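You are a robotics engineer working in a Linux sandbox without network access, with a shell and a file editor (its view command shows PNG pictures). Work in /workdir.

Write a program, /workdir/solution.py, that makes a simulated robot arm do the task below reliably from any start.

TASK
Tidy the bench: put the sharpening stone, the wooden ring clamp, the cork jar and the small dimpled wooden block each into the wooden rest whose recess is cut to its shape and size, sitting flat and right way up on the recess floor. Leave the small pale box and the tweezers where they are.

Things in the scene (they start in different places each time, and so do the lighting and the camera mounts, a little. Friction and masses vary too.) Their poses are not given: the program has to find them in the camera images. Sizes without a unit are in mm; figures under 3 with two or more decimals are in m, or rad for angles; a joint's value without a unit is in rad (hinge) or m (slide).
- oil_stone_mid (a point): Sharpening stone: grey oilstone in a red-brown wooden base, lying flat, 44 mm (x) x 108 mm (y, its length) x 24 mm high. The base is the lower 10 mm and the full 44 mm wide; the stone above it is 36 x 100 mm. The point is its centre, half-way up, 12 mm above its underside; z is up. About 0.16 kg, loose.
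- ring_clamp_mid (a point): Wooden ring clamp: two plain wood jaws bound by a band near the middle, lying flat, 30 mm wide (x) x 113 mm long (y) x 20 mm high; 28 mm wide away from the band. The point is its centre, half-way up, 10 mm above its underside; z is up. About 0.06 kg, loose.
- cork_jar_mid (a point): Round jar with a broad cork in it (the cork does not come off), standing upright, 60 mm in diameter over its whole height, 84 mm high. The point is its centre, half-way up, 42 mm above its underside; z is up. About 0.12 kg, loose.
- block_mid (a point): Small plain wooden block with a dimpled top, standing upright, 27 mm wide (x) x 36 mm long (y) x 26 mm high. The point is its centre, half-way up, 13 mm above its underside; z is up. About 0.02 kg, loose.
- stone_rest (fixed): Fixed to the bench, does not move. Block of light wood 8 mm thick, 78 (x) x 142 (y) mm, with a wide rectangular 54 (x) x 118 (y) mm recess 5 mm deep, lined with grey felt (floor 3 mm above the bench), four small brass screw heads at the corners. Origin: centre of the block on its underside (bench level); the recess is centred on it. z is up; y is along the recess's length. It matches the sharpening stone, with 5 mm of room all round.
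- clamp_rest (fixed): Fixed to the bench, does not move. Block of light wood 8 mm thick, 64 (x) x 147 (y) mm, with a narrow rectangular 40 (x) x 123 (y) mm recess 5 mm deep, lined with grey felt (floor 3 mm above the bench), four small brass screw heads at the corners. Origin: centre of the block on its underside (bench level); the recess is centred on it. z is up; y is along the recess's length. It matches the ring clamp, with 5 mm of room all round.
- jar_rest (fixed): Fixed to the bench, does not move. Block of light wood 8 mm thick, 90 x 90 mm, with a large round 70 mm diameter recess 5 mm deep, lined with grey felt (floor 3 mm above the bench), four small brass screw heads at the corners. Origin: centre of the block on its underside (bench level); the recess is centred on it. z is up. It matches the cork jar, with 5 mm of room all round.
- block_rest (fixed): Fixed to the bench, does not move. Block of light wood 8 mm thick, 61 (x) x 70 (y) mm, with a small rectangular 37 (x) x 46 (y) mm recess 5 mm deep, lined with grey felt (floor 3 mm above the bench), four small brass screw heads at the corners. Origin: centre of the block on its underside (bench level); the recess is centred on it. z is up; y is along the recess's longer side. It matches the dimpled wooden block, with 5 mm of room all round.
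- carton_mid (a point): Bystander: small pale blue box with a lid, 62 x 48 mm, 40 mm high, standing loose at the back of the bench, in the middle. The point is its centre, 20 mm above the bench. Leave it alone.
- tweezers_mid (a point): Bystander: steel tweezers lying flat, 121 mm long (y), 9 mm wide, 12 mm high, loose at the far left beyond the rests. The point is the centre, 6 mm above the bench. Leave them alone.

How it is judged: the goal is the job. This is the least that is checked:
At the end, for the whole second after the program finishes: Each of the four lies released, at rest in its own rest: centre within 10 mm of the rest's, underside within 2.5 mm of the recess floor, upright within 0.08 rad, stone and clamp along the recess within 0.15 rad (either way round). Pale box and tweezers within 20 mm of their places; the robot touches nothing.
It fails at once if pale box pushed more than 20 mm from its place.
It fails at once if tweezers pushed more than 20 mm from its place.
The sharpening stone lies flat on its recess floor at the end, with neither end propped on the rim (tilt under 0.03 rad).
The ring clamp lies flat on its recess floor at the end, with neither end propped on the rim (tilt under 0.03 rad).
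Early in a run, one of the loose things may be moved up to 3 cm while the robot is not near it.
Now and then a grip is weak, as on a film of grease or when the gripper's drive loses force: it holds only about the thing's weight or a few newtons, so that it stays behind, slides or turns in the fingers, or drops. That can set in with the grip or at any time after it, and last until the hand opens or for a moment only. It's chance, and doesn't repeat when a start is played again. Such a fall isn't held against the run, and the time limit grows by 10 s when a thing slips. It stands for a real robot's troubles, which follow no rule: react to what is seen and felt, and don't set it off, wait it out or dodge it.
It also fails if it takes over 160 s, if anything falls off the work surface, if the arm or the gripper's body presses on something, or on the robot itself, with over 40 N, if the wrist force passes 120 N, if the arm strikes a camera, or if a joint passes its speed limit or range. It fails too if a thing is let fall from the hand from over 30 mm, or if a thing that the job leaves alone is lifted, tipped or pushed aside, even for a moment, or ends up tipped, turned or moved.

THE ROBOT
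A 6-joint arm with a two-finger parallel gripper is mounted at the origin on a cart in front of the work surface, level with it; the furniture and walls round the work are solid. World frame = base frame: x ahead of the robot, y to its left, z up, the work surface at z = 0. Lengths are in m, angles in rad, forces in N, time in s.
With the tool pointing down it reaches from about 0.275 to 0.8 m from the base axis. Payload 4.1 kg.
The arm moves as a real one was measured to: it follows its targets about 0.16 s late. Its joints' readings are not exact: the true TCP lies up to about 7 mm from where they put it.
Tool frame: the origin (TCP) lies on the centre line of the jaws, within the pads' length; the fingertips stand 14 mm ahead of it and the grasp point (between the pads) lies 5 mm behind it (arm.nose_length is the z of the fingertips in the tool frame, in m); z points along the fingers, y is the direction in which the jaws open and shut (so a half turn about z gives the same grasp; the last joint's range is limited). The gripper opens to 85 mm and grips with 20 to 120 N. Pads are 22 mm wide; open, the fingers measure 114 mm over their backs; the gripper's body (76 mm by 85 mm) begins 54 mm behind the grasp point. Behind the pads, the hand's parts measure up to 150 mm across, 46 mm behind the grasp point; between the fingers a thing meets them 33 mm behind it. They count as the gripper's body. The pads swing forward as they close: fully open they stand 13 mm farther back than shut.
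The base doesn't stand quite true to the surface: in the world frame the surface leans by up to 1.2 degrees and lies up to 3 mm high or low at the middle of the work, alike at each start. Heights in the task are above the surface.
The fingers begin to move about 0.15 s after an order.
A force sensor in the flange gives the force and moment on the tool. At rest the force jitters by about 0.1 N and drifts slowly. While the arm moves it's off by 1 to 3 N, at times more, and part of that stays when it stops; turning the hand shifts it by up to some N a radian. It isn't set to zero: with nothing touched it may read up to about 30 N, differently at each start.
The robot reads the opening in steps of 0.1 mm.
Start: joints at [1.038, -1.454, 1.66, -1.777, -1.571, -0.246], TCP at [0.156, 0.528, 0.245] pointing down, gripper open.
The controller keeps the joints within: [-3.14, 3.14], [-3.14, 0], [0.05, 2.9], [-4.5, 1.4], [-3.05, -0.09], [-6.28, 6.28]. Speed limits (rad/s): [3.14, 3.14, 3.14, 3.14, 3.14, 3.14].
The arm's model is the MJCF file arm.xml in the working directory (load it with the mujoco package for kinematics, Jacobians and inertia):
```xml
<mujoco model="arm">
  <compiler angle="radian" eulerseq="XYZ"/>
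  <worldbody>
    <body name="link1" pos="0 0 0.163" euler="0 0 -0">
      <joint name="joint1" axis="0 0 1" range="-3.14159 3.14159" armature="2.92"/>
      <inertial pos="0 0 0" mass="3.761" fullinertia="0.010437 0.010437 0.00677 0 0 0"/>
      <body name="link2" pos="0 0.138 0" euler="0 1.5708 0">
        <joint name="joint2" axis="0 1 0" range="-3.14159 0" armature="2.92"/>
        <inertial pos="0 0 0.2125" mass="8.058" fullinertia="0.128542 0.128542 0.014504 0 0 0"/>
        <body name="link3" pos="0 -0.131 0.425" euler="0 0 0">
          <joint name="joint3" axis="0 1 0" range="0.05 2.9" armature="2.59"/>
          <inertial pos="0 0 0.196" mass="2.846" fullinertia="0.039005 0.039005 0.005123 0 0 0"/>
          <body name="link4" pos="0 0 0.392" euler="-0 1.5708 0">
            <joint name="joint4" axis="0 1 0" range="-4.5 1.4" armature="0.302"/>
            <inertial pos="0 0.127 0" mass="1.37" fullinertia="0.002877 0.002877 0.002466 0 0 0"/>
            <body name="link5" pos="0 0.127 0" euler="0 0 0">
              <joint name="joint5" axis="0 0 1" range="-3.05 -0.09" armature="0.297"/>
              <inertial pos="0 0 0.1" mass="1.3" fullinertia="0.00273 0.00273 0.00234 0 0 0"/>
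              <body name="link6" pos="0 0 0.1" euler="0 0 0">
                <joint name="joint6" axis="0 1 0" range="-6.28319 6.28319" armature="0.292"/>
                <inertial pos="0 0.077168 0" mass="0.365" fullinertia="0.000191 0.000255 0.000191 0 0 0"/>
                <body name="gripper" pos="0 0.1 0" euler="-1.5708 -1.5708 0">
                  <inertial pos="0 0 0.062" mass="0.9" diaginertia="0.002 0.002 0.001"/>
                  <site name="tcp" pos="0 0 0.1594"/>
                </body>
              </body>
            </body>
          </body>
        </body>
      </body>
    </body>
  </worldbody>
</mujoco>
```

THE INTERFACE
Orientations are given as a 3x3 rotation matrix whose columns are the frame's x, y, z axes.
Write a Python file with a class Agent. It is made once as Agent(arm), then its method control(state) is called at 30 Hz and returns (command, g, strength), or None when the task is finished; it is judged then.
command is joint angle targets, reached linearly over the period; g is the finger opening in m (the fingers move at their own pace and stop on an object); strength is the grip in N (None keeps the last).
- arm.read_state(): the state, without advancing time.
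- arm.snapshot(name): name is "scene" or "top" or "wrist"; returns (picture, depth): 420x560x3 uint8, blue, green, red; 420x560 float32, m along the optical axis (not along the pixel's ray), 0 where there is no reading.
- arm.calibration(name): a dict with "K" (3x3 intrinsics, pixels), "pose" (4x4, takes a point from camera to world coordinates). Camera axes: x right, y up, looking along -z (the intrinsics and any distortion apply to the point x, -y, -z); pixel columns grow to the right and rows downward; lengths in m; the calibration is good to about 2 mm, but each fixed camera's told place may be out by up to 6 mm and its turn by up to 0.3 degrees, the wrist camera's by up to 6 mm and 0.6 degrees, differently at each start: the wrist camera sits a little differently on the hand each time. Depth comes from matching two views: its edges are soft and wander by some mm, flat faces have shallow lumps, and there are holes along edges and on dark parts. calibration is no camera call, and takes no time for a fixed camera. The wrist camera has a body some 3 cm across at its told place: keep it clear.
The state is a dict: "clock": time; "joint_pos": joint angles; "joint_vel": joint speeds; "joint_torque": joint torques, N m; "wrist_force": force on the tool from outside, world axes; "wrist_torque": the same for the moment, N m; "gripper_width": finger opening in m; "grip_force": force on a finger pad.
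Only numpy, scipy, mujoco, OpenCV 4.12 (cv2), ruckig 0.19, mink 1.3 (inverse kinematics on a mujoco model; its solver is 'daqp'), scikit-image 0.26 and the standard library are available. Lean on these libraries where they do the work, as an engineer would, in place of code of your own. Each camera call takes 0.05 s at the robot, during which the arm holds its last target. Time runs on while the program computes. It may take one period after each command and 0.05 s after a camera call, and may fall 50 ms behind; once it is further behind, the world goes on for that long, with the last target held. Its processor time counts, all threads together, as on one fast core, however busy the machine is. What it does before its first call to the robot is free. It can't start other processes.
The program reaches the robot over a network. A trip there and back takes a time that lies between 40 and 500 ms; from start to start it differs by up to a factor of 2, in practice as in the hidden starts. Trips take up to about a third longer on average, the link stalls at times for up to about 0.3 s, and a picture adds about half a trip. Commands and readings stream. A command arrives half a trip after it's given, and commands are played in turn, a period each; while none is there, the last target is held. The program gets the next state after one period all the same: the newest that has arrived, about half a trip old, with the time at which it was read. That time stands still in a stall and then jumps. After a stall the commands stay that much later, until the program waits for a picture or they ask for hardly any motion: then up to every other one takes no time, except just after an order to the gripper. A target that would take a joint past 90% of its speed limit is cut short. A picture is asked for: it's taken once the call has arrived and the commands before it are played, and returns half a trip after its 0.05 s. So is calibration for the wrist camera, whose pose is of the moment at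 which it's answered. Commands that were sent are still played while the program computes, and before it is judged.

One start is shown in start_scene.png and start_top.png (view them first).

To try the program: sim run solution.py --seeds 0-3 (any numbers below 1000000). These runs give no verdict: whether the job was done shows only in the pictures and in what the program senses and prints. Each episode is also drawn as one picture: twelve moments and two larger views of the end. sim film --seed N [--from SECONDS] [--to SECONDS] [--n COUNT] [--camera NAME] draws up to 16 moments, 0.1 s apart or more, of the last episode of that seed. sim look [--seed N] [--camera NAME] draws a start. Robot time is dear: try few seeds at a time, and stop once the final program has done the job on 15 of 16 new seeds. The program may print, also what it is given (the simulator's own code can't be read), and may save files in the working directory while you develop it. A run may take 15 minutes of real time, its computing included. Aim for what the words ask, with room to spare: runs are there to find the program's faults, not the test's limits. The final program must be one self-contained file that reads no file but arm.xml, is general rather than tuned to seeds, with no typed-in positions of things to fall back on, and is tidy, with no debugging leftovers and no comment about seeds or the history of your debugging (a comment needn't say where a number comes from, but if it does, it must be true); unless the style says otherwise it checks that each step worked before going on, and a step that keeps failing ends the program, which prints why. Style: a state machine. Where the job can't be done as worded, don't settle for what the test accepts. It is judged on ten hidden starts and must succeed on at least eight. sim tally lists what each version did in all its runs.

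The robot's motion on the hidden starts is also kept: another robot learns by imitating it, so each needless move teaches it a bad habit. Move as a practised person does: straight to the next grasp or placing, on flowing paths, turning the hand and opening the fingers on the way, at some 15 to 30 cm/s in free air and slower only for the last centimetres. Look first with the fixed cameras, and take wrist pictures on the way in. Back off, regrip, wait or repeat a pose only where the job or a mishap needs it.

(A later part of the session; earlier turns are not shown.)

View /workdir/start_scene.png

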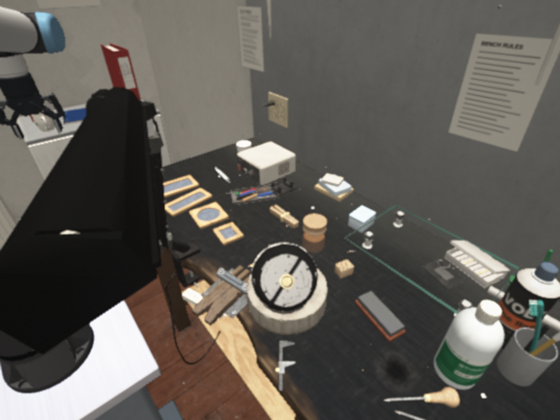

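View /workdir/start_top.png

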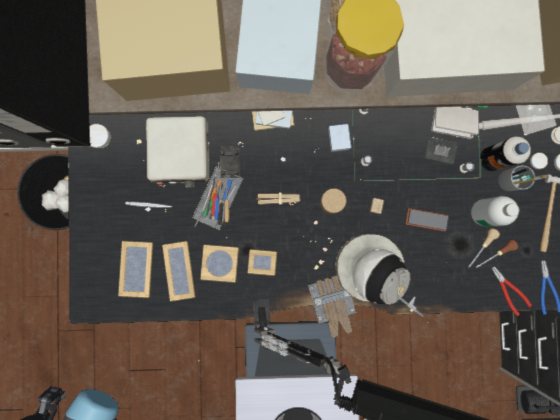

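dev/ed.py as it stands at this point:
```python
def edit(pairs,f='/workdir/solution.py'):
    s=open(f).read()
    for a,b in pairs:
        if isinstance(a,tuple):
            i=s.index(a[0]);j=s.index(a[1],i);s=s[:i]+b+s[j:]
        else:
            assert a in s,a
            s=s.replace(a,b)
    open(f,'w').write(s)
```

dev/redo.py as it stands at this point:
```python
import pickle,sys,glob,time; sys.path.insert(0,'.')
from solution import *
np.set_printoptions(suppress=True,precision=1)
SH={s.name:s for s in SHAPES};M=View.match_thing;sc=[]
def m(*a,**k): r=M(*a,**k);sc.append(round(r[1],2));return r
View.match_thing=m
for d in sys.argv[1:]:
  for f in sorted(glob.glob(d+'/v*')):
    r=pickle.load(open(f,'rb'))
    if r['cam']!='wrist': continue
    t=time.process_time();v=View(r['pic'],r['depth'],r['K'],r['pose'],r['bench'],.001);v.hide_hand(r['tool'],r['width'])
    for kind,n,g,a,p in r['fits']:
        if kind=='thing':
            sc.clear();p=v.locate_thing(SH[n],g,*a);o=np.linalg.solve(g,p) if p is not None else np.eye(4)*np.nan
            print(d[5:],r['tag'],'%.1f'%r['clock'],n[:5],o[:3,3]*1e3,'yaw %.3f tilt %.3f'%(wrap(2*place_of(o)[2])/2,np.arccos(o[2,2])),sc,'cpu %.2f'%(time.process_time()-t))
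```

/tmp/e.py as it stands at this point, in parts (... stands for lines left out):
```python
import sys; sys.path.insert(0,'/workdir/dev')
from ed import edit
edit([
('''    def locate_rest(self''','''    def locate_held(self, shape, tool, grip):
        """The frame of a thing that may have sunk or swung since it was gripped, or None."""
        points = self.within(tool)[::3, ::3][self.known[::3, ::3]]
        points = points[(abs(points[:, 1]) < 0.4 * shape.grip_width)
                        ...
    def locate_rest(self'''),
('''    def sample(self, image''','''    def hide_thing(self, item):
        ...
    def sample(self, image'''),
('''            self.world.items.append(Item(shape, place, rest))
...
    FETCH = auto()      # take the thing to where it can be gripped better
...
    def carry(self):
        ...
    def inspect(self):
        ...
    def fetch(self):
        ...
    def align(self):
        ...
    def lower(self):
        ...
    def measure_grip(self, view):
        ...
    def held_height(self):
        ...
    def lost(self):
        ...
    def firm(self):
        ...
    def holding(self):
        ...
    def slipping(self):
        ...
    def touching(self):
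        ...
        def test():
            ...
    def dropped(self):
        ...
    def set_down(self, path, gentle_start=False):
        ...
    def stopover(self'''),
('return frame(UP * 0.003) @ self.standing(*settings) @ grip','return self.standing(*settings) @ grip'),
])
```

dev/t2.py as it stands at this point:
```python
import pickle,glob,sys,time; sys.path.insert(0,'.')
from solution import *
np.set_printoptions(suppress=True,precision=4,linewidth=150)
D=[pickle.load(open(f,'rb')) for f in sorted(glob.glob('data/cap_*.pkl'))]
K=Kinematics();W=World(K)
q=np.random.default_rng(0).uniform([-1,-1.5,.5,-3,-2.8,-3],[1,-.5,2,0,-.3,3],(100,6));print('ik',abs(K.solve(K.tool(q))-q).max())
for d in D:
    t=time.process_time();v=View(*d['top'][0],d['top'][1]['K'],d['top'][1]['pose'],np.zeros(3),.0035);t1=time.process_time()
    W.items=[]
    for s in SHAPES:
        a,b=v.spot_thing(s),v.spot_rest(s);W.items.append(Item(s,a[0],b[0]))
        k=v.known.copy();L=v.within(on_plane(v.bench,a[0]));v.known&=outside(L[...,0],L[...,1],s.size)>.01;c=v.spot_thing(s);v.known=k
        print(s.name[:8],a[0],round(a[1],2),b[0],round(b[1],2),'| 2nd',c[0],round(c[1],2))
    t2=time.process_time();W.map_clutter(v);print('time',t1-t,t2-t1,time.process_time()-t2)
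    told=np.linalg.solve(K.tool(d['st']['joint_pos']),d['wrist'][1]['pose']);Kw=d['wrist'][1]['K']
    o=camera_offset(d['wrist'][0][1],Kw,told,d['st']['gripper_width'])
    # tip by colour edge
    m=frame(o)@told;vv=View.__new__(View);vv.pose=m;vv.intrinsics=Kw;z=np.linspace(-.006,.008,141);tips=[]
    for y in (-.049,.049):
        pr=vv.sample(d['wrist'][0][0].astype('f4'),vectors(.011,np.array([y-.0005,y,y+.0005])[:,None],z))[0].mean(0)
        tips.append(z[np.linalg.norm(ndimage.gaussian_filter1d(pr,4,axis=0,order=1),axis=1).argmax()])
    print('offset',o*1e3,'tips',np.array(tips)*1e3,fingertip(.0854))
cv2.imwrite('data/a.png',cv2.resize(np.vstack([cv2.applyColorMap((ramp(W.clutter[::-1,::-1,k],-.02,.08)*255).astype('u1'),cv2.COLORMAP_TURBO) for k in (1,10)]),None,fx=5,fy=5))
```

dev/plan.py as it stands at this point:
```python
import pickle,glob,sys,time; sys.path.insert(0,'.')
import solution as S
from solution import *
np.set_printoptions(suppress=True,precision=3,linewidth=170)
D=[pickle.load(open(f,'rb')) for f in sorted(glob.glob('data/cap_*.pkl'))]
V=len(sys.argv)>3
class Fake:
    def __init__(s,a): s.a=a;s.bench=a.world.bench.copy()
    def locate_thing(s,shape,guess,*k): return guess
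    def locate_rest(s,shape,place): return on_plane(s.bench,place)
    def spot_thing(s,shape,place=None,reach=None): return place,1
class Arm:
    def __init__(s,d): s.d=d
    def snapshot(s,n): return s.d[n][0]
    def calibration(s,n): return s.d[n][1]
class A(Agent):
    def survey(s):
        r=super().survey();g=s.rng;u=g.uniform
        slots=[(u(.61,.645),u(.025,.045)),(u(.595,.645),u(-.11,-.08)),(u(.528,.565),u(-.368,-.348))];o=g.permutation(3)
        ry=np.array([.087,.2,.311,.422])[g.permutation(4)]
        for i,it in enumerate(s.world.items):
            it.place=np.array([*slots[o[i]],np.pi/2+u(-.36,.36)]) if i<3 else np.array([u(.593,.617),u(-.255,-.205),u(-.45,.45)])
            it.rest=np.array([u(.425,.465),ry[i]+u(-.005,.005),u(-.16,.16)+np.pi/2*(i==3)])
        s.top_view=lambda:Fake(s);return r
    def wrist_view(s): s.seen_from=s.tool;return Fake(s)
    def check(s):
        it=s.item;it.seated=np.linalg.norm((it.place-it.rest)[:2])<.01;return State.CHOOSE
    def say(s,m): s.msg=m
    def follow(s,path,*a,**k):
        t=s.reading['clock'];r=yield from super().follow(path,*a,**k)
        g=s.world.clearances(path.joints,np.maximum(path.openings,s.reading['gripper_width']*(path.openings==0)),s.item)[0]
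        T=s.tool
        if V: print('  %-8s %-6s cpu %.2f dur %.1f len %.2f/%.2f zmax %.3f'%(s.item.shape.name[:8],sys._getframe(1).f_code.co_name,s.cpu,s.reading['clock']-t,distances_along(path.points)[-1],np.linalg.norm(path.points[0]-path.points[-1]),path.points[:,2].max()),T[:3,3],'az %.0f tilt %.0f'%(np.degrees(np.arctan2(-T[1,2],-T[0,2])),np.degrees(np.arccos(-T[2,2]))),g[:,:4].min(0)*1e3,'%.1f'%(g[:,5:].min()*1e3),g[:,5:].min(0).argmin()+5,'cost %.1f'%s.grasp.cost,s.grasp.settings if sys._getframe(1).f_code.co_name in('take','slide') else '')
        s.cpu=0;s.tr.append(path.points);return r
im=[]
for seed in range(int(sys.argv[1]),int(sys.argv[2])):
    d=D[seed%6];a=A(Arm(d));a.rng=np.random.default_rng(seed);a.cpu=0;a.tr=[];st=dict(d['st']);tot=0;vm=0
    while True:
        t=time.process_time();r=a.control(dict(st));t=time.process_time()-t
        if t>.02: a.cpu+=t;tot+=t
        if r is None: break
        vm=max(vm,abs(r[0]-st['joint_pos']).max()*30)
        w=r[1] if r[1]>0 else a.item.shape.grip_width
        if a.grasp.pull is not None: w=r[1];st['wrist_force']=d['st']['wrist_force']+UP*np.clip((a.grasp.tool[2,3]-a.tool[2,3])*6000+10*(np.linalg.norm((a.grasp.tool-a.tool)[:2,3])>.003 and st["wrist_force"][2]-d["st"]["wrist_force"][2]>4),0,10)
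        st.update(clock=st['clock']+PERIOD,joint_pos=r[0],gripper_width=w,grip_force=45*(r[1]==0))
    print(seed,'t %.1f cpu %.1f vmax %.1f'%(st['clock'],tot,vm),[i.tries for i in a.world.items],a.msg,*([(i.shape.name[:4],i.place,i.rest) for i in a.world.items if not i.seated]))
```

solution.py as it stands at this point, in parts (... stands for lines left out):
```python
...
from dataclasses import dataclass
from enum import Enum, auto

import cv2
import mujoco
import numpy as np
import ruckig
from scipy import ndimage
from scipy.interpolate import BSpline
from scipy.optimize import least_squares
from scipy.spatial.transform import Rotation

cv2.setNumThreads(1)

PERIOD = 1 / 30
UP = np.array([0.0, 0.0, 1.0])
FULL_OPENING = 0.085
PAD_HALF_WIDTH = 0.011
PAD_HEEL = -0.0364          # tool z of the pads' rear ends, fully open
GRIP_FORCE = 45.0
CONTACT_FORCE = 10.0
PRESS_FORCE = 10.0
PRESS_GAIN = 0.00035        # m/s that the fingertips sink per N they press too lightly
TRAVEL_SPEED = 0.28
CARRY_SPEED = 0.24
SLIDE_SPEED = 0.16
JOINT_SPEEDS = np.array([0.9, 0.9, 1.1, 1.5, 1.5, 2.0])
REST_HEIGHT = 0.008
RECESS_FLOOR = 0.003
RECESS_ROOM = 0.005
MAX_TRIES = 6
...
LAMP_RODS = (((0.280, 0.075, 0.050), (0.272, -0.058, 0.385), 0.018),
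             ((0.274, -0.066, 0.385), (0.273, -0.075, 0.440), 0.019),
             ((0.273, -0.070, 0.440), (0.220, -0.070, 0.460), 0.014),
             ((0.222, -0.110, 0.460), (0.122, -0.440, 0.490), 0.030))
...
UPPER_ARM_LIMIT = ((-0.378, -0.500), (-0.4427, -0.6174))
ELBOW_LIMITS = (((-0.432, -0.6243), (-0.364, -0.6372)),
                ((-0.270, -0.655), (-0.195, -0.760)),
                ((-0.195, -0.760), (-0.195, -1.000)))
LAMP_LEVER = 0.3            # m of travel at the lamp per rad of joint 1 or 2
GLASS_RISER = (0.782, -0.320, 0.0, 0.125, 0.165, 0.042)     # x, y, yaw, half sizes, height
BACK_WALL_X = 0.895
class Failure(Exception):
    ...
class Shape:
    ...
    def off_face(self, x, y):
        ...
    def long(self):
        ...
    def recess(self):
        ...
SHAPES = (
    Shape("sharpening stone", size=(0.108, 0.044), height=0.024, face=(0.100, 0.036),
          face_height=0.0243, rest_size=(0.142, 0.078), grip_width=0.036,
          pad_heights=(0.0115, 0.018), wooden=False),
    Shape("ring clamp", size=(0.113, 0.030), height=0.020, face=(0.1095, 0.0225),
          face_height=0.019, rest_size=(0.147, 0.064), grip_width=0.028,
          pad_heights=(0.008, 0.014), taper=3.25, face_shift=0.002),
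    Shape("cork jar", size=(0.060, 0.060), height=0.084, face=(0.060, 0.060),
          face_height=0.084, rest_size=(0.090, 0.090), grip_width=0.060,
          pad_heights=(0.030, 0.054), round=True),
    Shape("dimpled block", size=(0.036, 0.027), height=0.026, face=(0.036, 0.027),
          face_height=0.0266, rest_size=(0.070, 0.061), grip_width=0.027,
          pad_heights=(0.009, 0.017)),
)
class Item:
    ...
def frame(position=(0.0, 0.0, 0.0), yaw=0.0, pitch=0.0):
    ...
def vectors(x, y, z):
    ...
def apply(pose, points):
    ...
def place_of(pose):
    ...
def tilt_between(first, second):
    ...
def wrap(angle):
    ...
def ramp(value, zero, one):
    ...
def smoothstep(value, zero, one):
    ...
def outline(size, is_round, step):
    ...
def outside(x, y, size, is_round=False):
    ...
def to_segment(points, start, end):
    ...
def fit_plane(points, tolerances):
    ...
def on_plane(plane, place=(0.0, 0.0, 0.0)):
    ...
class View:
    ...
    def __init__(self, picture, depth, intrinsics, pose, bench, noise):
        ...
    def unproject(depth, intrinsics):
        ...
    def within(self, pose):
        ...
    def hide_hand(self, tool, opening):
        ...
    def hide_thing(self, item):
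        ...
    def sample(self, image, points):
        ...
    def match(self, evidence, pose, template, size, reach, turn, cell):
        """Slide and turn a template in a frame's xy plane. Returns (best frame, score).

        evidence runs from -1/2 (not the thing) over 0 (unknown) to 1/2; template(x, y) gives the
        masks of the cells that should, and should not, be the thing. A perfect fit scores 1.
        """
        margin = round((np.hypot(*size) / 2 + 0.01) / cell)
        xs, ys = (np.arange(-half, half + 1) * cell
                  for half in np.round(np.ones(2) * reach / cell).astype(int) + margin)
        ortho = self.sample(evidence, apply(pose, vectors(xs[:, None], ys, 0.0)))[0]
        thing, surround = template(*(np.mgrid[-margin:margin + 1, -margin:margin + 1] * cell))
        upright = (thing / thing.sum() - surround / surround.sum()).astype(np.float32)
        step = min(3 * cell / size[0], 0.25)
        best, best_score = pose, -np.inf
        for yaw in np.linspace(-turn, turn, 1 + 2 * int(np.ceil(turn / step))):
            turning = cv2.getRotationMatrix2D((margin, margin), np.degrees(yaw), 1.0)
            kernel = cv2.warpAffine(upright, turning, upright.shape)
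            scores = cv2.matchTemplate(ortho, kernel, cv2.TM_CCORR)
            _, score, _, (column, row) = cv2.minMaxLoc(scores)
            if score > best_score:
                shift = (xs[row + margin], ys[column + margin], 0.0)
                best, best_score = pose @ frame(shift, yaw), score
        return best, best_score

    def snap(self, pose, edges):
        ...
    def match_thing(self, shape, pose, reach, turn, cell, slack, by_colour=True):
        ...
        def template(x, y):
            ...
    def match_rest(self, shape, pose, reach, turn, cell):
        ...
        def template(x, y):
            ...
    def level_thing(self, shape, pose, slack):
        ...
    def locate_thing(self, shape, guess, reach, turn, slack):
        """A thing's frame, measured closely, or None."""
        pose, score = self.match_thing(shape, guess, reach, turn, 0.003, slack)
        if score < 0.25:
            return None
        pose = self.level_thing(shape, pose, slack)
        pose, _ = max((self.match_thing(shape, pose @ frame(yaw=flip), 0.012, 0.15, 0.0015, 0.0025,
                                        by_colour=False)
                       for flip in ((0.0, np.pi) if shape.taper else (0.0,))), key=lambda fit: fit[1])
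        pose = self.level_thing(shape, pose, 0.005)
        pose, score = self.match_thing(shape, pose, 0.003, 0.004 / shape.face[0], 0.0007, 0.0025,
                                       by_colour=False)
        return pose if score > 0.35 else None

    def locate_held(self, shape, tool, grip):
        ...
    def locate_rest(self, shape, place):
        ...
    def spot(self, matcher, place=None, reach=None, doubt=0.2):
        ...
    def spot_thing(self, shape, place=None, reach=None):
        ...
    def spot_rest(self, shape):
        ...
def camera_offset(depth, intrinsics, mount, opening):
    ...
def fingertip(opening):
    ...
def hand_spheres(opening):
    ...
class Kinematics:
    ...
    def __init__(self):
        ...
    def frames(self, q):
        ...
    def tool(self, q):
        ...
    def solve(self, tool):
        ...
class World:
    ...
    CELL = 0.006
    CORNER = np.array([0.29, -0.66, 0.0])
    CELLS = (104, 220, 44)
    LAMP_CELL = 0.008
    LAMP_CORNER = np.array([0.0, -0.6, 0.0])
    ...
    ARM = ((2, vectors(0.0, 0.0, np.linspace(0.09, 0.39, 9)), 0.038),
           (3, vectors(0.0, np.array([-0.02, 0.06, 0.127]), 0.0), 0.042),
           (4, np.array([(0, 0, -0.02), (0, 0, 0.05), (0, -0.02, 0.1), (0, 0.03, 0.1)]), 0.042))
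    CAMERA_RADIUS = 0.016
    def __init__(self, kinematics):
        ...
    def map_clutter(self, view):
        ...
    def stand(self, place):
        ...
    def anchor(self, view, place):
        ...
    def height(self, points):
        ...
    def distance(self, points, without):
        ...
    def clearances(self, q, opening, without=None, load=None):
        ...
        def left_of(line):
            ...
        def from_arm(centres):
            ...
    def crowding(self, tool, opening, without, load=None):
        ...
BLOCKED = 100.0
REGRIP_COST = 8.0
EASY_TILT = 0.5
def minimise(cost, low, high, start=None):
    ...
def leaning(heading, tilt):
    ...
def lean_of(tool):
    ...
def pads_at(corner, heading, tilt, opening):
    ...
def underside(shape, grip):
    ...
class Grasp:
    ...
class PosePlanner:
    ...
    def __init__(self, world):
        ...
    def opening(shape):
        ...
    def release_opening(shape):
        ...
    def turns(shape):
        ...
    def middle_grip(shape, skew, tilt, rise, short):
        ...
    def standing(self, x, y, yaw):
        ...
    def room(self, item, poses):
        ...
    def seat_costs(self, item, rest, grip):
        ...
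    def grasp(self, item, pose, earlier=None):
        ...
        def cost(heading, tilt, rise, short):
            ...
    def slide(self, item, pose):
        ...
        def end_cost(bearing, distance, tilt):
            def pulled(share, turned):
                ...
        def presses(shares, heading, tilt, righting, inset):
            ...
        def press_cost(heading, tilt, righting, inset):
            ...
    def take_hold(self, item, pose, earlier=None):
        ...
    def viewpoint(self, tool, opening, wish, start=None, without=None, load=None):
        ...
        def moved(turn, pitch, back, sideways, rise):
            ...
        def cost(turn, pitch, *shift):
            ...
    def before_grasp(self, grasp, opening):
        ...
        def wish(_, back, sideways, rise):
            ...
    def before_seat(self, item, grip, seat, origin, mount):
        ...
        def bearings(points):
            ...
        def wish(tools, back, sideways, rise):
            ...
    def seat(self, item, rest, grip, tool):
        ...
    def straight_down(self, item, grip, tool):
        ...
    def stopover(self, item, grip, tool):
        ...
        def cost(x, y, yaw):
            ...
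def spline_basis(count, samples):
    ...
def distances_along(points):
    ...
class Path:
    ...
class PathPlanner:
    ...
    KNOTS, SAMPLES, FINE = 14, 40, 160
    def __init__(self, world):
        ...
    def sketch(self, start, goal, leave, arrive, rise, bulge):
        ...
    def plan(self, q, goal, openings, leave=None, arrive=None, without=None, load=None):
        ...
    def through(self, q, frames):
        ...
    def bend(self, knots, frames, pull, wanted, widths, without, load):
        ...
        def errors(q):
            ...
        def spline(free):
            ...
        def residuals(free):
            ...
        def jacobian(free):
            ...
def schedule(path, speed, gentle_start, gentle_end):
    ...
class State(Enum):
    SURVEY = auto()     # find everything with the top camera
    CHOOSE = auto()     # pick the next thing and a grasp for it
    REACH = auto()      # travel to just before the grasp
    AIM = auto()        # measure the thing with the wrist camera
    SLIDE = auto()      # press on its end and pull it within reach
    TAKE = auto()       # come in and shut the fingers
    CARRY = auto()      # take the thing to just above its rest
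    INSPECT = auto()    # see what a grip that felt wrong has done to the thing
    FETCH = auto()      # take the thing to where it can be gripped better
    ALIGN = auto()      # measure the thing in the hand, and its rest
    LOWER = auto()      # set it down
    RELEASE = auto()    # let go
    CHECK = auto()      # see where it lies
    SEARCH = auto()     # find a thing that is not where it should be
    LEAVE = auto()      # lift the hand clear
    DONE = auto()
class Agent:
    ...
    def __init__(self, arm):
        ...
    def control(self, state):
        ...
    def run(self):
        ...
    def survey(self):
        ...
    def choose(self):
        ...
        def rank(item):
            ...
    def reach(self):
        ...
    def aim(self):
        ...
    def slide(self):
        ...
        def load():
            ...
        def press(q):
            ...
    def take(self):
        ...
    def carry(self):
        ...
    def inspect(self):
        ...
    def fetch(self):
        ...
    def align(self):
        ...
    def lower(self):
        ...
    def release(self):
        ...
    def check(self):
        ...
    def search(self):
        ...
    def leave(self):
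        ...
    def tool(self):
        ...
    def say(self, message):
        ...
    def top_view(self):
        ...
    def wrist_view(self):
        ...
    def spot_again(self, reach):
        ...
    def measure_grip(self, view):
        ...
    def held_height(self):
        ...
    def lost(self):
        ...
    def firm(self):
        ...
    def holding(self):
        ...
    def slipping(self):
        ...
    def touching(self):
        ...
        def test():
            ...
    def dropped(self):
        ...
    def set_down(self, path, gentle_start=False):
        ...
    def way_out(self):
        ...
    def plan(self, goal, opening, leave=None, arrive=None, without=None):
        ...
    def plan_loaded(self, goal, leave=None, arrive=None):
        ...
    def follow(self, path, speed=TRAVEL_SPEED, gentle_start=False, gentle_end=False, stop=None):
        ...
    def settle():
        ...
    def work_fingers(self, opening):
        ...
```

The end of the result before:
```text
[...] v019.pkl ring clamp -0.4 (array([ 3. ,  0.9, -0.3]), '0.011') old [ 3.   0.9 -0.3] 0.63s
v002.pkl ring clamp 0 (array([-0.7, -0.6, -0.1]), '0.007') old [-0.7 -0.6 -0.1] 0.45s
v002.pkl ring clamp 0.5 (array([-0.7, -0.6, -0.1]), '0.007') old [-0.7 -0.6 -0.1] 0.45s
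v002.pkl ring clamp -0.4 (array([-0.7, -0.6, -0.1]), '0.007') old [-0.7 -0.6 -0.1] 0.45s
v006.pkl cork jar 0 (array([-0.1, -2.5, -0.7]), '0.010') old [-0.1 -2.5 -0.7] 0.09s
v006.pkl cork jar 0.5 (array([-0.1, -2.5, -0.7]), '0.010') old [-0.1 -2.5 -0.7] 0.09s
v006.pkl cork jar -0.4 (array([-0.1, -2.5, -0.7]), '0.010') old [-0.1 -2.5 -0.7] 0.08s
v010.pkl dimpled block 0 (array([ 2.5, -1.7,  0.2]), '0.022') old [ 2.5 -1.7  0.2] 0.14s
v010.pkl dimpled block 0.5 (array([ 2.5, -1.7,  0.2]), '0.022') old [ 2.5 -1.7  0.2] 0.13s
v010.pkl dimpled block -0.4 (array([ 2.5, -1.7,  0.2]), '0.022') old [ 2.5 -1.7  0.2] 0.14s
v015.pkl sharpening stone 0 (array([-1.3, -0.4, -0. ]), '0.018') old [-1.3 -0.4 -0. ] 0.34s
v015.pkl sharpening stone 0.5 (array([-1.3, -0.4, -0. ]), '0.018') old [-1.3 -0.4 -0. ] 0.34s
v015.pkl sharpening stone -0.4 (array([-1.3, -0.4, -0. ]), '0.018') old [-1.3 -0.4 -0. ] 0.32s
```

```bash
cd /workdir && cat > /tmp/e.py <<'E'
import sys; sys.path.insert(0,'/workdir/dev')
from ed import edit
edit([
(('''        """A thing's frame, measured closely, or None."""''','''        pose = self.level_thing(shape, pose, 0.005)'''),'''        """A thing's frame, measured closely, or None. A quarter turn of doubt allows any yaw."""
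        pose, score = self.match_thing(shape, guess, reach, turn, 0.003, slack)
        if score < 0.25:
            return None
        pose = self.level_thing(shape, pose, slack)
        flips = (0.0, np.pi) if shape.taper and turn >= np.pi / 2 else (0.0,)
        fits = [self.match_thing(shape, pose @ frame(yaw=flip), 0.012, 0.15, 0.0015, 0.0025, False)
                for flip in flips]
        pose = max(fits, key=lambda fit: fit[1])[0]
'''),
])
E
python /tmp/e.py; export OMP_NUM_THREADS=1; python dev/redo.py data/r19915083 data/r20869654 data/r20869414 | grep ring; cat dev/orth.py; ls data/r19915083
```

```text
r19915083 choose 13.1 ring  [ 2.8 -1.3  0.4] yaw -0.018 tilt 0.013 [0.7, 0.66, 0.66] cpu 0.52
r19915083 choose 19.9 ring  [-20.7   0.7   0.5] yaw 0.037 tilt 0.003 [0.55, 0.5, 0.51] cpu 0.45
r20869654 aim 42.5 ring  [-4.   0.7 -0. ] yaw 0.018 tilt 0.012 [0.72, 0.72, 0.82, 0.83] cpu 0.57
r20869654 aim 48.6 ring  [-0.6 -0.8  0.1] yaw 0.018 tilt 0.008 [0.74, 0.71, 0.63, 0.73] cpu 0.55
r20869654 align 53.0 ring  [-1.3  0.9 -0.3] yaw 0.018 tilt 0.008 [0.49, 0.47, 0.48] cpu 0.34
r20869654 check 55.0 ring  [1.3 0.  3.2] yaw -0.000 tilt 0.006 [0.43, 0.58, 0.58] cpu 0.32
r20869414 aim 4.2 ring  [12.2  2.3  0.3] yaw 0.018 tilt 0.008 [0.81, 0.78, 0.68, 0.78] cpu 0.54
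r20869414 align 8.7 ring  [-0.7 -0.6 -0.1] yaw -0.000 tilt 0.007 [0.5, 0.48, 0.48] cpu 0.29
r20869414 check 10.5 ring  [ 0.1 -0.1  3.2] yaw 0.000 tilt 0.009 [0.5, 0.61, 0.61] cpu 0.29
import pickle,sys,glob; sys.path.insert(0,'.')
from solution import *
R=[pickle.load(open(f,'rb')) for f in sorted(glob.glob(sys.argv[1]+'/v*'))];R=[r for r in R if r['cam']=='wrist'];SH={s.name:s for s in SHAPES};ims=[]
for i in map(int,sys.argv[2:]):
    r=R[i];v=View(r['pic'],r['depth'],r['K'],r['pose'],r['bench'],.001);v.hide_hand(r['tool'],r['width'])
    kind,n,g,a,p=[f for f in r['fits'] if f[0]=='thing'][0];s=SH[n];p=(g if p is None else p)@frame(UP*s.face_height)
    P=apply(p,vectors(np.arange(-.07,.07,.00025)[:,None],np.arange(-.035,.035,.00025),0.))
    im=v.sample(v.picture,P)[0].astype('u1');h=cv2.applyColorMap((ramp(v.sample(v.within(p)[...,2].copy(),P)[0],-.008,.008)*255).astype('u1'),cv2.COLORMAP_TURBO);h[v.sample(v.known,P)[0]<.5]=0
    o=np.vstack([im,h]);o[::40,::2]=255;o[::2,20::40]=255;ims.append(o)
cv2.imwrite('data/a.png',np.hstack(ims))
log.pkl
v000.pkl
v001.pkl
v002.pkl
v003.pkl
v004.pkl
```

```bash
cd /workdir && export OMP_NUM_THREADS=1; python dev/orth.py data/r19915083 2 3; cp data/a.png /tmp/b.png; python dev/orth.py data/r20869654 12 13 14 15 1 2; python -c "
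import cv2,numpy as np
cv2.imwrite('data/a.png',np.hstack([cv2.imread('/tmp/b.png'),cv2.imread('data/a.png')]))"
```

View /workdir/data/a.png

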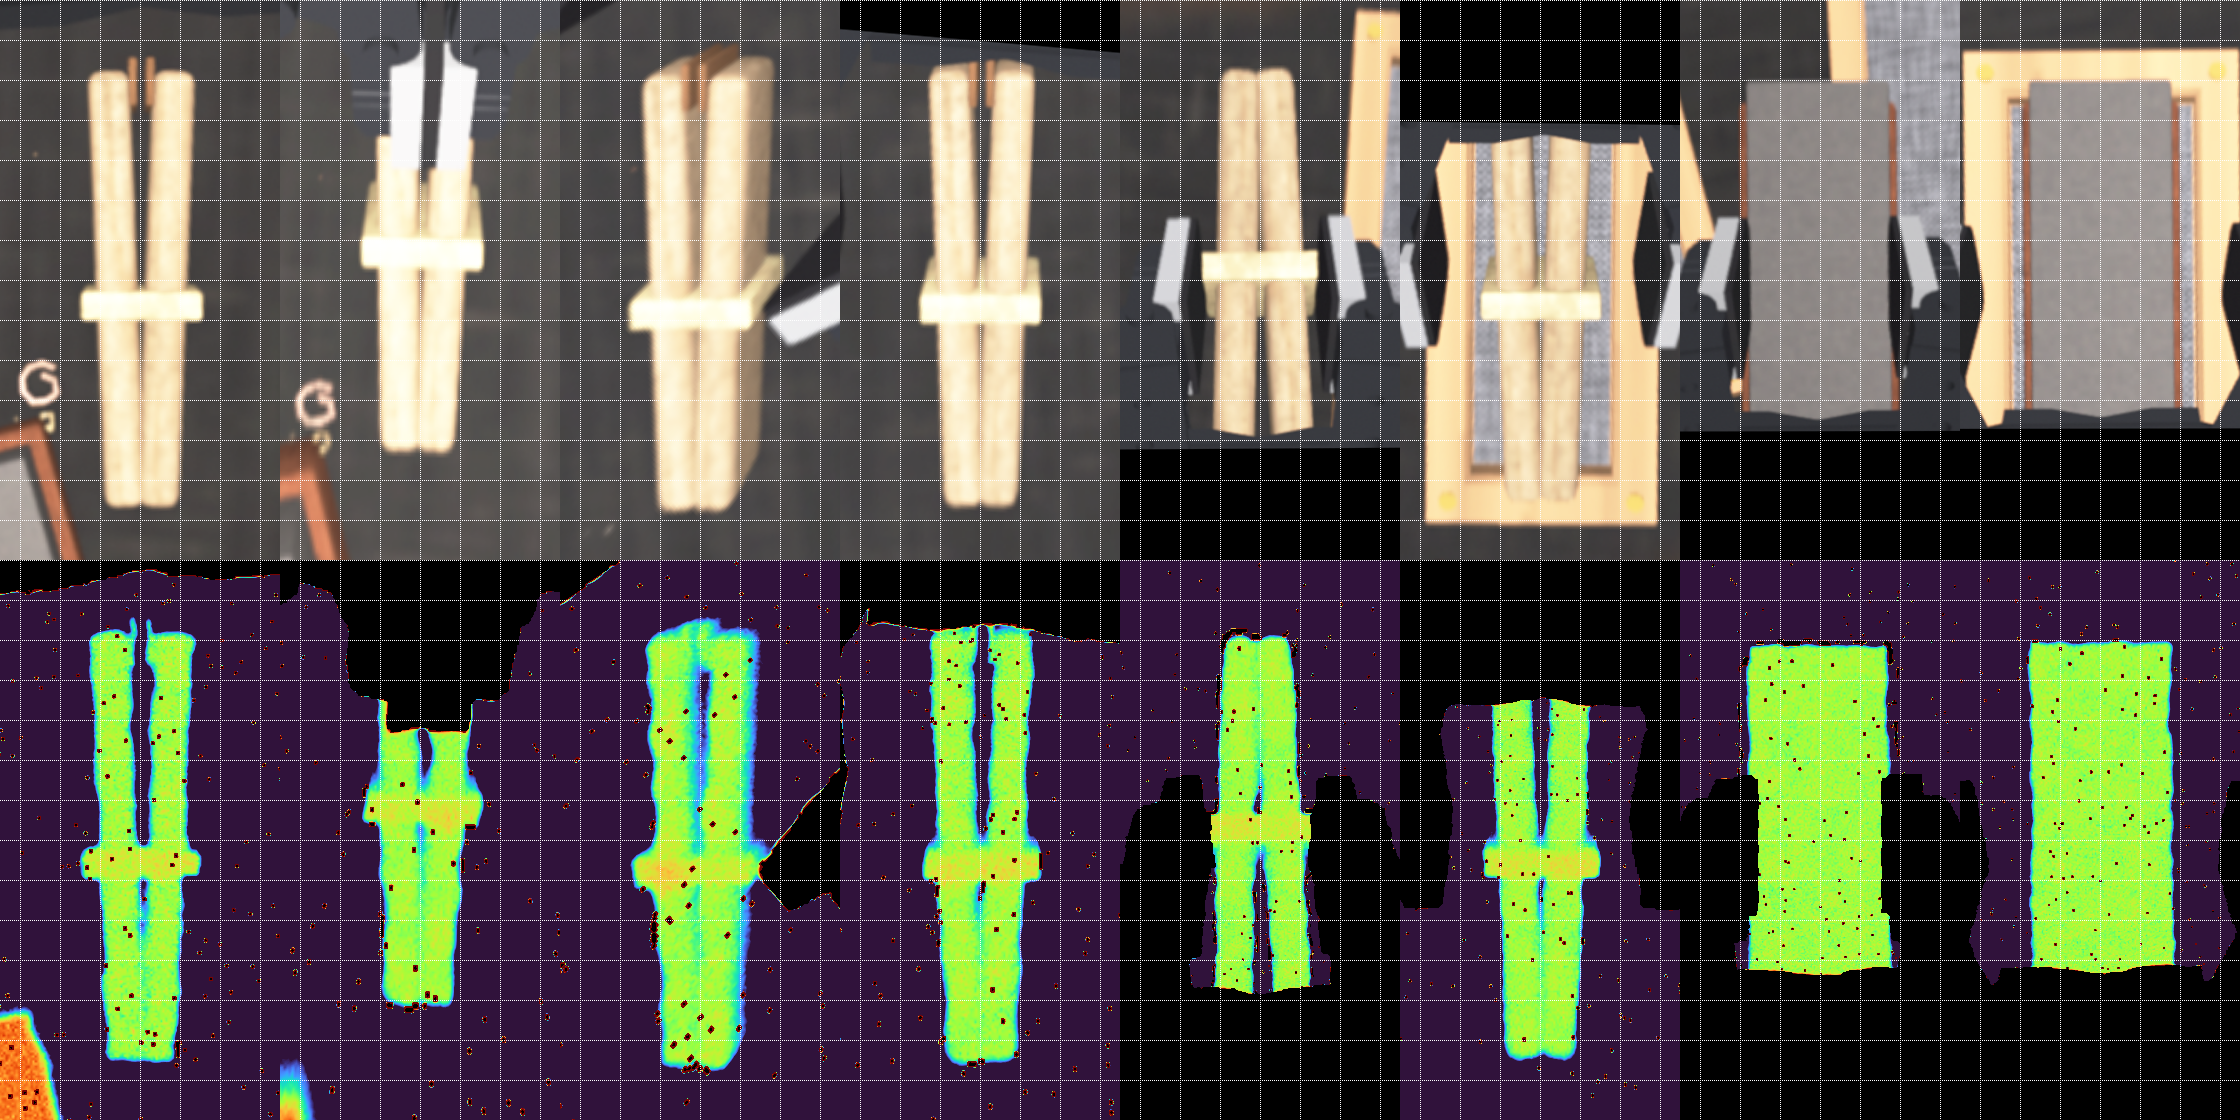

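```bash
cd /workdir && cat > /tmp/e.py <<'E'
import sys; sys.path.insert(0,'/workdir/dev')
from ed import edit
edit([
(('''        upright = (thing / thing.sum()''','''        return best, best_score'''),'''        # Unseen cells pass for empty surround, or the template would shy away from a hidden end.
        layers = cv2.merge([ortho, (ortho == 0) * np.float32(0.5)])
        thing, surround = thing / thing.sum(), surround / surround.sum()
        upright = np.dstack([thing - surround, surround]).astype(np.float32)
        step = min(3 * cell / size[0], 0.25)
        fits = []
        for yaw in np.linspace(-turn, turn, 1 + 2 * int(np.ceil(turn / step))):
            turning = cv2.getRotationMatrix2D((margin, margin), np.degrees(yaw), 1.0)
            kernel = cv2.warpAffine(upright, turning, thing.shape)
            _, merit, _, corner = cv2.minMaxLoc(cv2.matchTemplate(layers, kernel, cv2.TM_CCORR))
            fits.append((merit, yaw, corner, kernel[..., 0]))
        _, yaw, (column, row), kernel = max(fits, key=lambda fit: fit[0])
        score = np.sum(ortho[row:row + len(kernel), column:column + len(kernel)] * kernel)
'''),
('        return best, best_score','        return pose @ frame((xs[row + margin], ys[column + margin], 0.0), yaw), score'),
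])
E
python /tmp/e.py; export OMP_NUM_THREADS=1; python dev/redo.py data/r19915083 data/r20869654 data/r20869414; cat > dev/t2.py <<'E'
import pickle,glob,sys,time; sys.path.insert(0,'.')
from solution import *
np.set_printoptions(suppress=True,precision=3)
for f in sorted(glob.glob('data/cap_*.pkl')):
    d=pickle.load(open(f,'rb'));v=View(*d['top'][0],d['top'][1]['K'],d['top'][1]['pose'],np.zeros(3),.0035);o=[]
    for s in SHAPES:
        (p,a),(r,b)=v.spot_thing(s),v.spot_rest(s);v.hide_thing(Item(s,p,r));o+=[p,'%.2f'%a,r[:2],'%.2f |'%b]
    print(*o, [round(float(v.spot_thing(s)[1]),2) for s in SHAPES])
E
python dev/t2.py
```

```text
r19915083 choose 4.5 sharp [-1.5 -0.8 -0. ] yaw -0.058 tilt 0.003 [np.float32(0.84), np.float32(0.88), np.float32(0.91)] cpu 0.84
r19915083 choose 11.2 sharp [-36.    0.6   0.1] yaw -0.000 tilt 0.005 [np.float32(0.63), np.float32(0.64), np.float32(0.65)] cpu 0.87
r19915083 choose 13.1 ring  [ 2.8 -1.3  0.4] yaw -0.018 tilt 0.013 [np.float32(0.7), np.float32(0.66), np.float32(0.66)] cpu 0.87
r19915083 choose 19.9 ring  [-36.6   0.8   0.4] yaw -0.000 tilt 0.004 [np.float32(0.54), np.float32(0.49), np.float32(0.5)] cpu 0.85
r20869654 aim 4.6 sharp [-6.8 -0.8 -0.2] yaw 0.020 tilt 0.002 [np.float32(0.9), np.float32(0.91), np.float32(0.94)] cpu 0.70
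r20869654 align 8.4 sharp [ 0.3 -0.3 -0.3] yaw 0.000 tilt 0.016 [np.float32(0.56), np.float32(0.55), np.float32(0.55)] cpu 0.48
r20869654 check 10.6 sharp [ 0.8 -0.7  2.7] yaw 0.000 tilt 0.001 [np.float32(0.69), np.float32(0.71), np.float32(0.73)] cpu 0.50
r20869654 aim 13.6 dimpl [-2.5 -9.   0. ] yaw 0.056 tilt 0.011 [np.float32(0.9), np.float32(0.85), np.float32(0.87)] cpu 0.30
r20869654 align 19.3 dimpl [-1.   0.8 -0.1] yaw -0.000 tilt 0.021 [np.float32(0.59), np.float32(0.56), np.float32(0.57)] cpu 0.27
r20869654 check 21.2 dimpl [-0.2  0.8  2.8] yaw 0.000 tilt 0.008 [np.float32(0.92), np.float32(0.87), np.float32(0.87)] cpu 0.29
r20869654 aim 24.4 cork  [ 1.6 -8.8 -0.3] yaw -0.000 tilt 0.003 [np.float32(0.9), np.float32(0.91), np.float32(0.91)] cpu 0.12
r20869654 align 29.9 cork  [nan nan nan] yaw nan tilt nan [np.float32(0.22)] cpu 0.05
r20869654 check 31.8 cork  [10.4 12.3  6.7] yaw -0.009 tilt 0.147 [np.float32(0.75), np.float32(0.76), np.float32(0.76)] cpu 0.14
r20869654 aim 33.5 cork  [0.6 1.2 6.9] yaw -0.009 tilt 0.149 [np.float32(0.88), np.float32(0.91), np.float32(0.92)] cpu 0.13
r20869654 align 36.6 cork  [-2.5 -0.6 -1.4] yaw -0.010 tilt 0.150 [np.float32(0.72), np.float32(0.79), np.float32(0.79)] cpu 0.13
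r20869654 check 38.4 cork  [0.8 0.8 2.7] yaw -0.000 tilt 0.000 [np.float32(0.86), np.float32(0.84), np.float32(0.88)] cpu 0.15
r20869654 aim 42.5 ring  [-4.   0.7 -0. ] yaw 0.018 tilt 0.012 [np.float32(0.72), np.float32(0.72), np.float32(0.82), np.float32(0.83)] cpu 1.09
r20869654 aim 48.6 ring  [-2.1 -0.7  0.1] yaw 0.018 tilt 0.007 [np.float32(0.73), np.float32(0.71), np.float32(0.63), np.float32(0.72)] cpu 1.09
r20869654 align 53.0 ring  [-2.2  0.9 -0.3] yaw 0.018 tilt 0.008 [np.float32(0.49), np.float32(0.47), np.float32(0.48)] cpu 0.51
r20869654 check 55.0 ring  [1.4 0.1 3.2] yaw -0.000 tilt 0.007 [np.float32(0.43), np.float32(0.58), np.float32(0.58)] cpu 0.59
r20869414 aim 4.2 ring  [12.2  2.3  0.3] yaw 0.018 tilt 0.008 [np.float32(0.81), np.float32(0.78), np.float32(0.68), np.float32(0.78)] cpu 0.96
r20869414 align 8.7 ring  [-1.4 -0.6 -0.1] yaw -0.000 tilt 0.007 [np.float32(0.5), np.float32(0.48), np.float32(0.48)] cpu 0.51
r20869414 check 10.5 ring  [-0.6 -0.1  3.2] yaw 0.000 tilt 0.009 [np.float32(0.5), np.float32(0.61), np.float32(0.61)] cpu 0.63
r20869414 aim 13.4 cork  [  0.1 -17.3  -0. ] yaw -0.000 tilt 0.001 [np.float32(0.91), np.float32(0.92), np.float32(0.92)] cpu 0.17
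r20869414 align 17.8 cork  [-0.1 -1.1 -0.7] yaw -0.000 tilt 0.010 [np.float32(0.62), np.float32(0.62), np.float32(0.62)] cpu 0.16
r20869414 check 19.6 cork  [0.7 0.8 2.9] yaw -0.000 tilt 0.001 [np.float32(0.74), np.float32(0.73), np.float32(0.75)] cpu 0.15
r20869414 aim 22.7 dimpl [-1.2 15.9  0. ] yaw -0.056 tilt 0.012 [np.float32(0.88), np.float32(0.87), np.float32(0.88)] cpu 0.35
r20869414 align 28.8 dimpl [ 1.8 -1.   0.2] yaw -0.000 tilt 0.022 [np.float32(0.57), np.float32(0.6), np.float32(0.59)] cpu 0.28
r20869414 check 30.6 dimpl [-0.4 -0.8  3. ] yaw 0.000 tilt 0.014 [np.float32(0.92), np.float32(0.85), np.float32(0.88)] cpu 0.28
r20869414 aim 34.8 sharp [-11.1  -3.7  -0.1] yaw -0.020 tilt 0.004 [np.float32(0.81), np.float32(0.89), np.float32(0.92)] cpu 0.88
r20869414 aim 41.2 sharp [ 1.5 -0.  -0.1] yaw 0.020 tilt 0.002 [np.float32(0.87), np.float32(0.91), np.float32(0.93)] cpu 0.87
r20869414 align 45.2 sharp [ 0.1 -0.4 -0. ] yaw 0.000 tilt 0.018 [np.float32(0.57), np.float32(0.57), np.float32(0.57)] cpu 0.60
r20869414 check 47.4 sharp [ 1.5 -0.1  2.7] yaw -0.000 tilt 0.004 [np.float32(0.73), np.float32(0.74), np.float32(0.76)] cpu 0.54
[ 0.617 -0.104 -1.192] 0.83 [0.428 0.188] 0.74 | [0.633 0.022 1.671] 0.71 [0.453 0.295] 0.69 | [ 0.543 -0.367 -0.   ] 0.75 [0.442 0.412] 0.74 | [ 0.6   -0.252  0.471] 0.75 [0.428 0.077] 0.75 | [0.0, 0.0, 0.0, 0.0]
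[ 0.543 -0.36   1.428] 0.85 [0.442 0.097] 0.76 | [ 0.61   0.037 -1.44 ] 0.73 [0.444 0.308] 0.70 | [ 0.622 -0.077 -0.   ] 0.76 [0.433 0.202] 0.74 | [ 0.597 -0.235 -2.67 ] 0.67 [0.435 0.425] 0.76 | [0.28, 0.25, 0.0, 0.0]
[0.62  0.035 1.285] 0.86 [0.462 0.2  ] 0.78 | [ 0.567 -0.355  1.471] 0.62 [0.455 0.083] 0.71 | [ 0.633 -0.092 -0.   ] 0.68 [0.465 0.41 ] 0.73 | [ 0.608 -0.228 -0.   ] 0.71 [0.452 0.31 ] 0.78 | [0.01, 0.26, 0.0, 0.0]
[ 0.548 -0.358 -1.571] 0.87 [0.455 0.2  ] 0.78 | [ 0.643 -0.086 -1.259] 0.73 [0.442 0.308] 0.70 | [ 0.627  0.033 -0.   ] 0.70 [0.448 0.418] 0.72 | [ 0.6   -0.203  0.157] 0.68 [0.44  0.085] 0.77 | [0.0, 0.33, 0.0, 0.0]
[ 0.626 -0.097 -1.285] 0.85 [0.458 0.09 ] 0.78 | [ 0.538 -0.348 -1.571] 0.70 [0.457 0.31 ] 0.73 | [ 0.607  0.045 -0.   ] 0.67 [0.44  0.422] 0.76 | [ 0.6   -0.208 -0.   ] 0.74 [0.447 0.198] 0.79 | [0.36, 0.27, 0.0, 0.0]
[ 0.533 -0.355  1.428] 0.82 [0.445 0.42 ] 0.77 | [ 0.631  0.026 -1.309] 0.73 [0.428 0.195] 0.72 | [ 0.635 -0.105 -0.   ] 0.70 [0.458 0.09 ] 0.74 | [ 0.608 -0.247 -0.   ] 0.77 [0.428 0.31 ] 0.76 | [0.0, 0.32, 0.0, 0.51]
```

```bash
cd /workdir && export OMP_NUM_THREADS=1 OPENBLAS_NUM_THREADS=1; python -m cProfile -s tottime dev/redo.py data/r20869414 | sed -n '/function calls/,+22p' | cut -c1-150;  python -m cProfile -s tottime dev/plan.py 1 2 | sed -n '/function calls/,+22p' | cut -c1-150
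```

```text
         643651 function calls (625364 primitive calls) in 9.322 seconds

   Ordered by: internal time

   ncalls  tottime  percall  cumtime  percall filename:lineno(function)
      374    5.164    0.014    5.164    0.014 {matchTemplate}
  108/105    0.229    0.002    0.240    0.002 {built-in method _imp.create_dynamic}
     1058    0.194    0.000    0.194    0.000 {method 'read' of '_io.BufferedReader' objects}
      534    0.187    0.000    0.187    0.000 {built-in method marshal.loads}
   108/89    0.168    0.002    0.333    0.004 {built-in method _imp.exec_dynamic}
       13    0.138    0.011    0.475    0.037 solution.py:228(__init__)
      132    0.129    0.001    0.129    0.001 {transform}
       26    0.119    0.005    0.307    0.012 solution.py:379(level_thing)
       26    0.099    0.004    0.099    0.004 {split}
      374    0.086    0.000    0.086    0.000 {warpAffine}
       40    0.082    0.002    5.776    0.144 solution.py:345(match_thing)
       40    0.078    0.002    0.078    0.002 {built-in method builtins.compile}
       40    0.074    0.002    5.549    0.139 solution.py:283(match)
       17    0.072    0.004    0.072    0.004 {built-in method _pickle.load}
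      132    0.068    0.001    0.110    0.001 solution.py:162(ramp)
      182    0.061    0.000    0.078    0.000 _linalg.py:2442(lstsq)
       39    0.057    0.001    0.170    0.004 solution.py:200(fit_plane)
     1059    0.054    0.000    0.054    0.000 {built-in method _io.open_code}
         725925 function calls (707619 primitive calls) in 11.570 seconds

   Ordered by: internal time

   ncalls  tottime  percall  cumtime  percall filename:lineno(function)
      232    6.265    0.027    6.265    0.027 {matchTemplate}
      188    0.746    0.004    1.087    0.006 solution.py:194(to_segment)
       92    0.300    0.003    0.300    0.003 {built-in method scipy.ndimage._nd_image.geometric_transform}
      586    0.242    0.000    0.296    0.001 _linalg.py:2623(norm)
        1    0.240    0.240    1.440    1.440 solution.py:549(__init__)
   108/89    0.194    0.002    0.335    0.004 {built-in method _imp.exec_dynamic}
       17    0.184    0.011    0.185    0.011 numeric.py:1779(indices)
  108/105    0.160    0.001    0.170    0.002 {built-in method _imp.create_dynamic}
      534    0.156    0.000    0.156    0.000 {built-in method marshal.loads}
       46    0.148    0.003    0.508    0.011 solution.py:596(distance)
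     1854    0.141    0.000    0.141    0.000 {method 'reduce' of 'numpy.ufunc' objects}
       40    0.086    0.002    0.086    0.002 {built-in method builtins.compile}
      278    0.082    0.000    0.086    0.000 solution.py:145(apply)
        6    0.079    0.013    0.079    0.013 {built-in method _pickle.load}
      952    0.070    0.000    0.112    0.000 solution.py:127(frame)
        1    0.057    0.057    0.132    0.132 solution.py:559(map_clutter)
     1059    0.049    0.000    0.049    0.000 {built-in method _io.open_code}
     2832    0.048    0.000    0.048    0.000 {built-in method posix.stat}
Traceback (most recent call last):
  File "dev/plan.py", line 39, in <module>
    t=time.process_time();r=a.control(dict(st));t=time.process_time()-t
                            ~~~~~~~~~^^^^^^^^^^
  File "/workdir/solution.py", line 1130, in control
    if next(self.machine, State.DONE) is State.DONE:
       ~~~~^^^^^^^^^^^^^^^^^^^^^^^^^^
  File "/workdir/solution.py", line 1138, in run
    outcome = getattr(self, state.name.lower())()
  File "/workdir/solution.py", line 1297, in align
    if not self.measure_grip(view) or rest is None:
           ~~~~~~~~~~~~~~~~~^^^^^^
  File "/workdir/solution.py", line 1397, in measure_grip
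    pose = view.locate_held(shape, self.seen_from, self.grip)
           ^^^^^^^^^^^^^^^^
AttributeError: 'Fake' object has no attribute 'locate_held'. Did you mean: 'locate_rest'?
```

```bash
cd /workdir && cat > /tmp/e.py <<'E'
import sys; sys.path.insert(0,'/workdir/dev')
from ed import edit
edit([
(('''        # Unseen cells pass''','''        return pose @ frame((xs[row'''),'''        thing, surround = thing / thing.sum(), surround / surround.sum()
        upright = np.dstack([thing - surround, surround]).astype(np.float32)
        # Unseen cells pass for empty surround, or the template would shy away from a hidden end.
        # They are the imaginary part, so that one transform correlates both layers.
        padded = [fft.next_fast_len(count, real=True) for count in ortho.shape]
        spectrum = fft.fft2(ortho + (ortho == 0) * np.complex64(0.5j), padded)
        step = min(3 * cell / size[0], 0.25)
        fits = []
        for yaw in np.linspace(-turn, turn, 1 + 2 * int(np.ceil(turn / step))):
            turning = cv2.getRotationMatrix2D((margin, margin), np.degrees(yaw), 1.0)
            kernel = cv2.warpAffine(upright, turning, thing.shape).view(np.complex64)[..., 0]
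            merits = fft.ifft2(spectrum * fft.fft2(kernel, padded).conj()).real
            merits = merits[:len(xs) - 2 * margin, :len(ys) - 2 * margin]
            fits.append((merits.max(), yaw, np.unravel_index(merits.argmax(), merits.shape), kernel))
        _, yaw, (row, column), kernel = max(fits, key=lambda fit: fit[0])
        score = float(np.sum(ortho[row:row + len(kernel), column:column + len(kernel)] * kernel.real))
'''),
('from scipy import ndimage','from scipy import fft, ndimage'),
])
edit([('    def locate_rest','    def locate_held(s,shape,tool,grip): return tool@np.linalg.inv(grip)\n    def hide_thing(s,i): pass\n    def locate_rest')],'/workdir/dev/plan.py')
E
python /tmp/e.py; export OMP_NUM_THREADS=1 OPENBLAS_NUM_THREADS=1; python dev/redo.py data/r20869414; time python dev/t2.py;  python dev/plan.py 0 4
```

```text
r20869414 aim 4.2 ring  [12.2  2.3  0.3] yaw 0.018 tilt 0.008 [0.81, 0.78, 0.68, 0.78] cpu 0.17
r20869414 align 8.7 ring  [-1.4 -0.6 -0.1] yaw -0.000 tilt 0.007 [0.5, 0.48, 0.48] cpu 0.12
r20869414 check 10.5 ring  [-0.6 -0.1  3.2] yaw 0.000 tilt 0.009 [0.5, 0.61, 0.61] cpu 0.12
r20869414 aim 13.4 cork  [  0.1 -17.3  -0. ] yaw -0.000 tilt 0.001 [0.91, 0.92, 0.92] cpu 0.08
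r20869414 align 17.8 cork  [-0.1 -1.1 -0.7] yaw -0.000 tilt 0.010 [0.62, 0.62, 0.62] cpu 0.09
r20869414 check 19.6 cork  [0.7 0.8 2.9] yaw -0.000 tilt 0.001 [0.74, 0.73, 0.75] cpu 0.08
r20869414 aim 22.7 dimpl [-1.2 15.9  0. ] yaw -0.056 tilt 0.012 [0.88, 0.87, 0.88] cpu 0.07
r20869414 align 28.8 dimpl [ 1.8 -1.   0.2] yaw -0.000 tilt 0.022 [0.57, 0.6, 0.59] cpu 0.07
r20869414 check 30.6 dimpl [-0.4 -0.8  3. ] yaw 0.000 tilt 0.014 [0.92, 0.85, 0.88] cpu 0.07
r20869414 aim 34.8 sharp [-11.1  -3.7  -0.1] yaw -0.020 tilt 0.004 [0.81, 0.89, 0.92] cpu 0.11
r20869414 aim 41.2 sharp [ 1.5 -0.  -0.1] yaw 0.020 tilt 0.002 [0.87, 0.91, 0.93] cpu 0.11
r20869414 align 45.2 sharp [ 0.1 -0.4 -0. ] yaw 0.000 tilt 0.018 [0.57, 0.57, 0.57] cpu 0.10
r20869414 check 47.4 sharp [ 1.5 -0.1  2.7] yaw -0.000 tilt 0.004 [0.73, 0.74, 0.76] cpu 0.10
[ 0.617 -0.104 -1.192] 0.83 [0.428 0.188] 0.74 | [0.633 0.022 1.671] 0.71 [0.453 0.295] 0.69 | [ 0.543 -0.367 -0.   ] 0.75 [0.442 0.412] 0.74 | [ 0.6   -0.252  0.471] 0.75 [0.428 0.077] 0.75 | [0.0, 0.0, 0.0, 0.0]
[ 0.543 -0.36   1.428] 0.85 [0.442 0.097] 0.76 | [ 0.61   0.037 -1.44 ] 0.73 [0.444 0.308] 0.70 | [ 0.622 -0.077 -0.   ] 0.76 [0.433 0.202] 0.74 | [ 0.597 -0.235 -2.67 ] 0.67 [0.435 0.425] 0.76 | [0.28, 0.25, 0.0, 0.0]
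[0.62  0.035 1.285] 0.86 [0.462 0.2  ] 0.78 | [ 0.567 -0.355  1.471] 0.62 [0.455 0.083] 0.71 | [ 0.633 -0.092 -0.   ] 0.68 [0.465 0.41 ] 0.73 | [ 0.608 -0.228 -0.   ] 0.71 [0.452 0.31 ] 0.78 | [0.01, 0.26, 0.0, 0.0]
[ 0.548 -0.358 -1.571] 0.87 [0.455 0.2  ] 0.78 | [ 0.643 -0.086 -1.259] 0.73 [0.442 0.308] 0.70 | [ 0.627  0.033 -0.   ] 0.70 [0.448 0.418] 0.72 | [ 0.6   -0.203  0.157] 0.68 [0.44  0.085] 0.77 | [0.0, 0.33, 0.0, 0.0]
[ 0.626 -0.097 -1.285] 0.85 [0.458 0.09 ] 0.78 | [ 0.538 -0.348 -1.571] 0.70 [0.457 0.31 ] 0.73 | [ 0.607  0.045 -0.   ] 0.67 [0.44  0.422] 0.76 | [ 0.6   -0.208 -0.   ] 0.74 [0.447 0.198] 0.79 | [0.36, 0.27, 0.0, 0.0]
[ 0.533 -0.355  1.428] 0.82 [0.445 0.42 ] 0.77 | [ 0.631  0.026 -1.309] 0.73 [0.428 0.195] 0.72 | [ 0.635 -0.105 -0.   ] 0.70 [0.458 0.09 ] 0.74 | [ 0.608 -0.247 -0.   ] 0.77 [0.428 0.31 ] 0.76 | [0.0, 0.32, 0.0, 0.51]
0 t 37.0 cpu 8.9 vmax 1.7 [1, 2, 1, 1] all four things are in their rests
1 t 35.8 cpu 8.1 vmax 2.0 [2, 1, 1, 1] all four things are in their rests
2 t 37.8 cpu 10.8 vmax 1.8 [2, 1, 1, 1] all four things are in their rests
3 t 32.7 cpu 8.8 vmax 2.0 [1, 1, 1, 1] all four things are in their rests

real	0m7.572s
user	0m7.092s
sys	0m0.320s
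```

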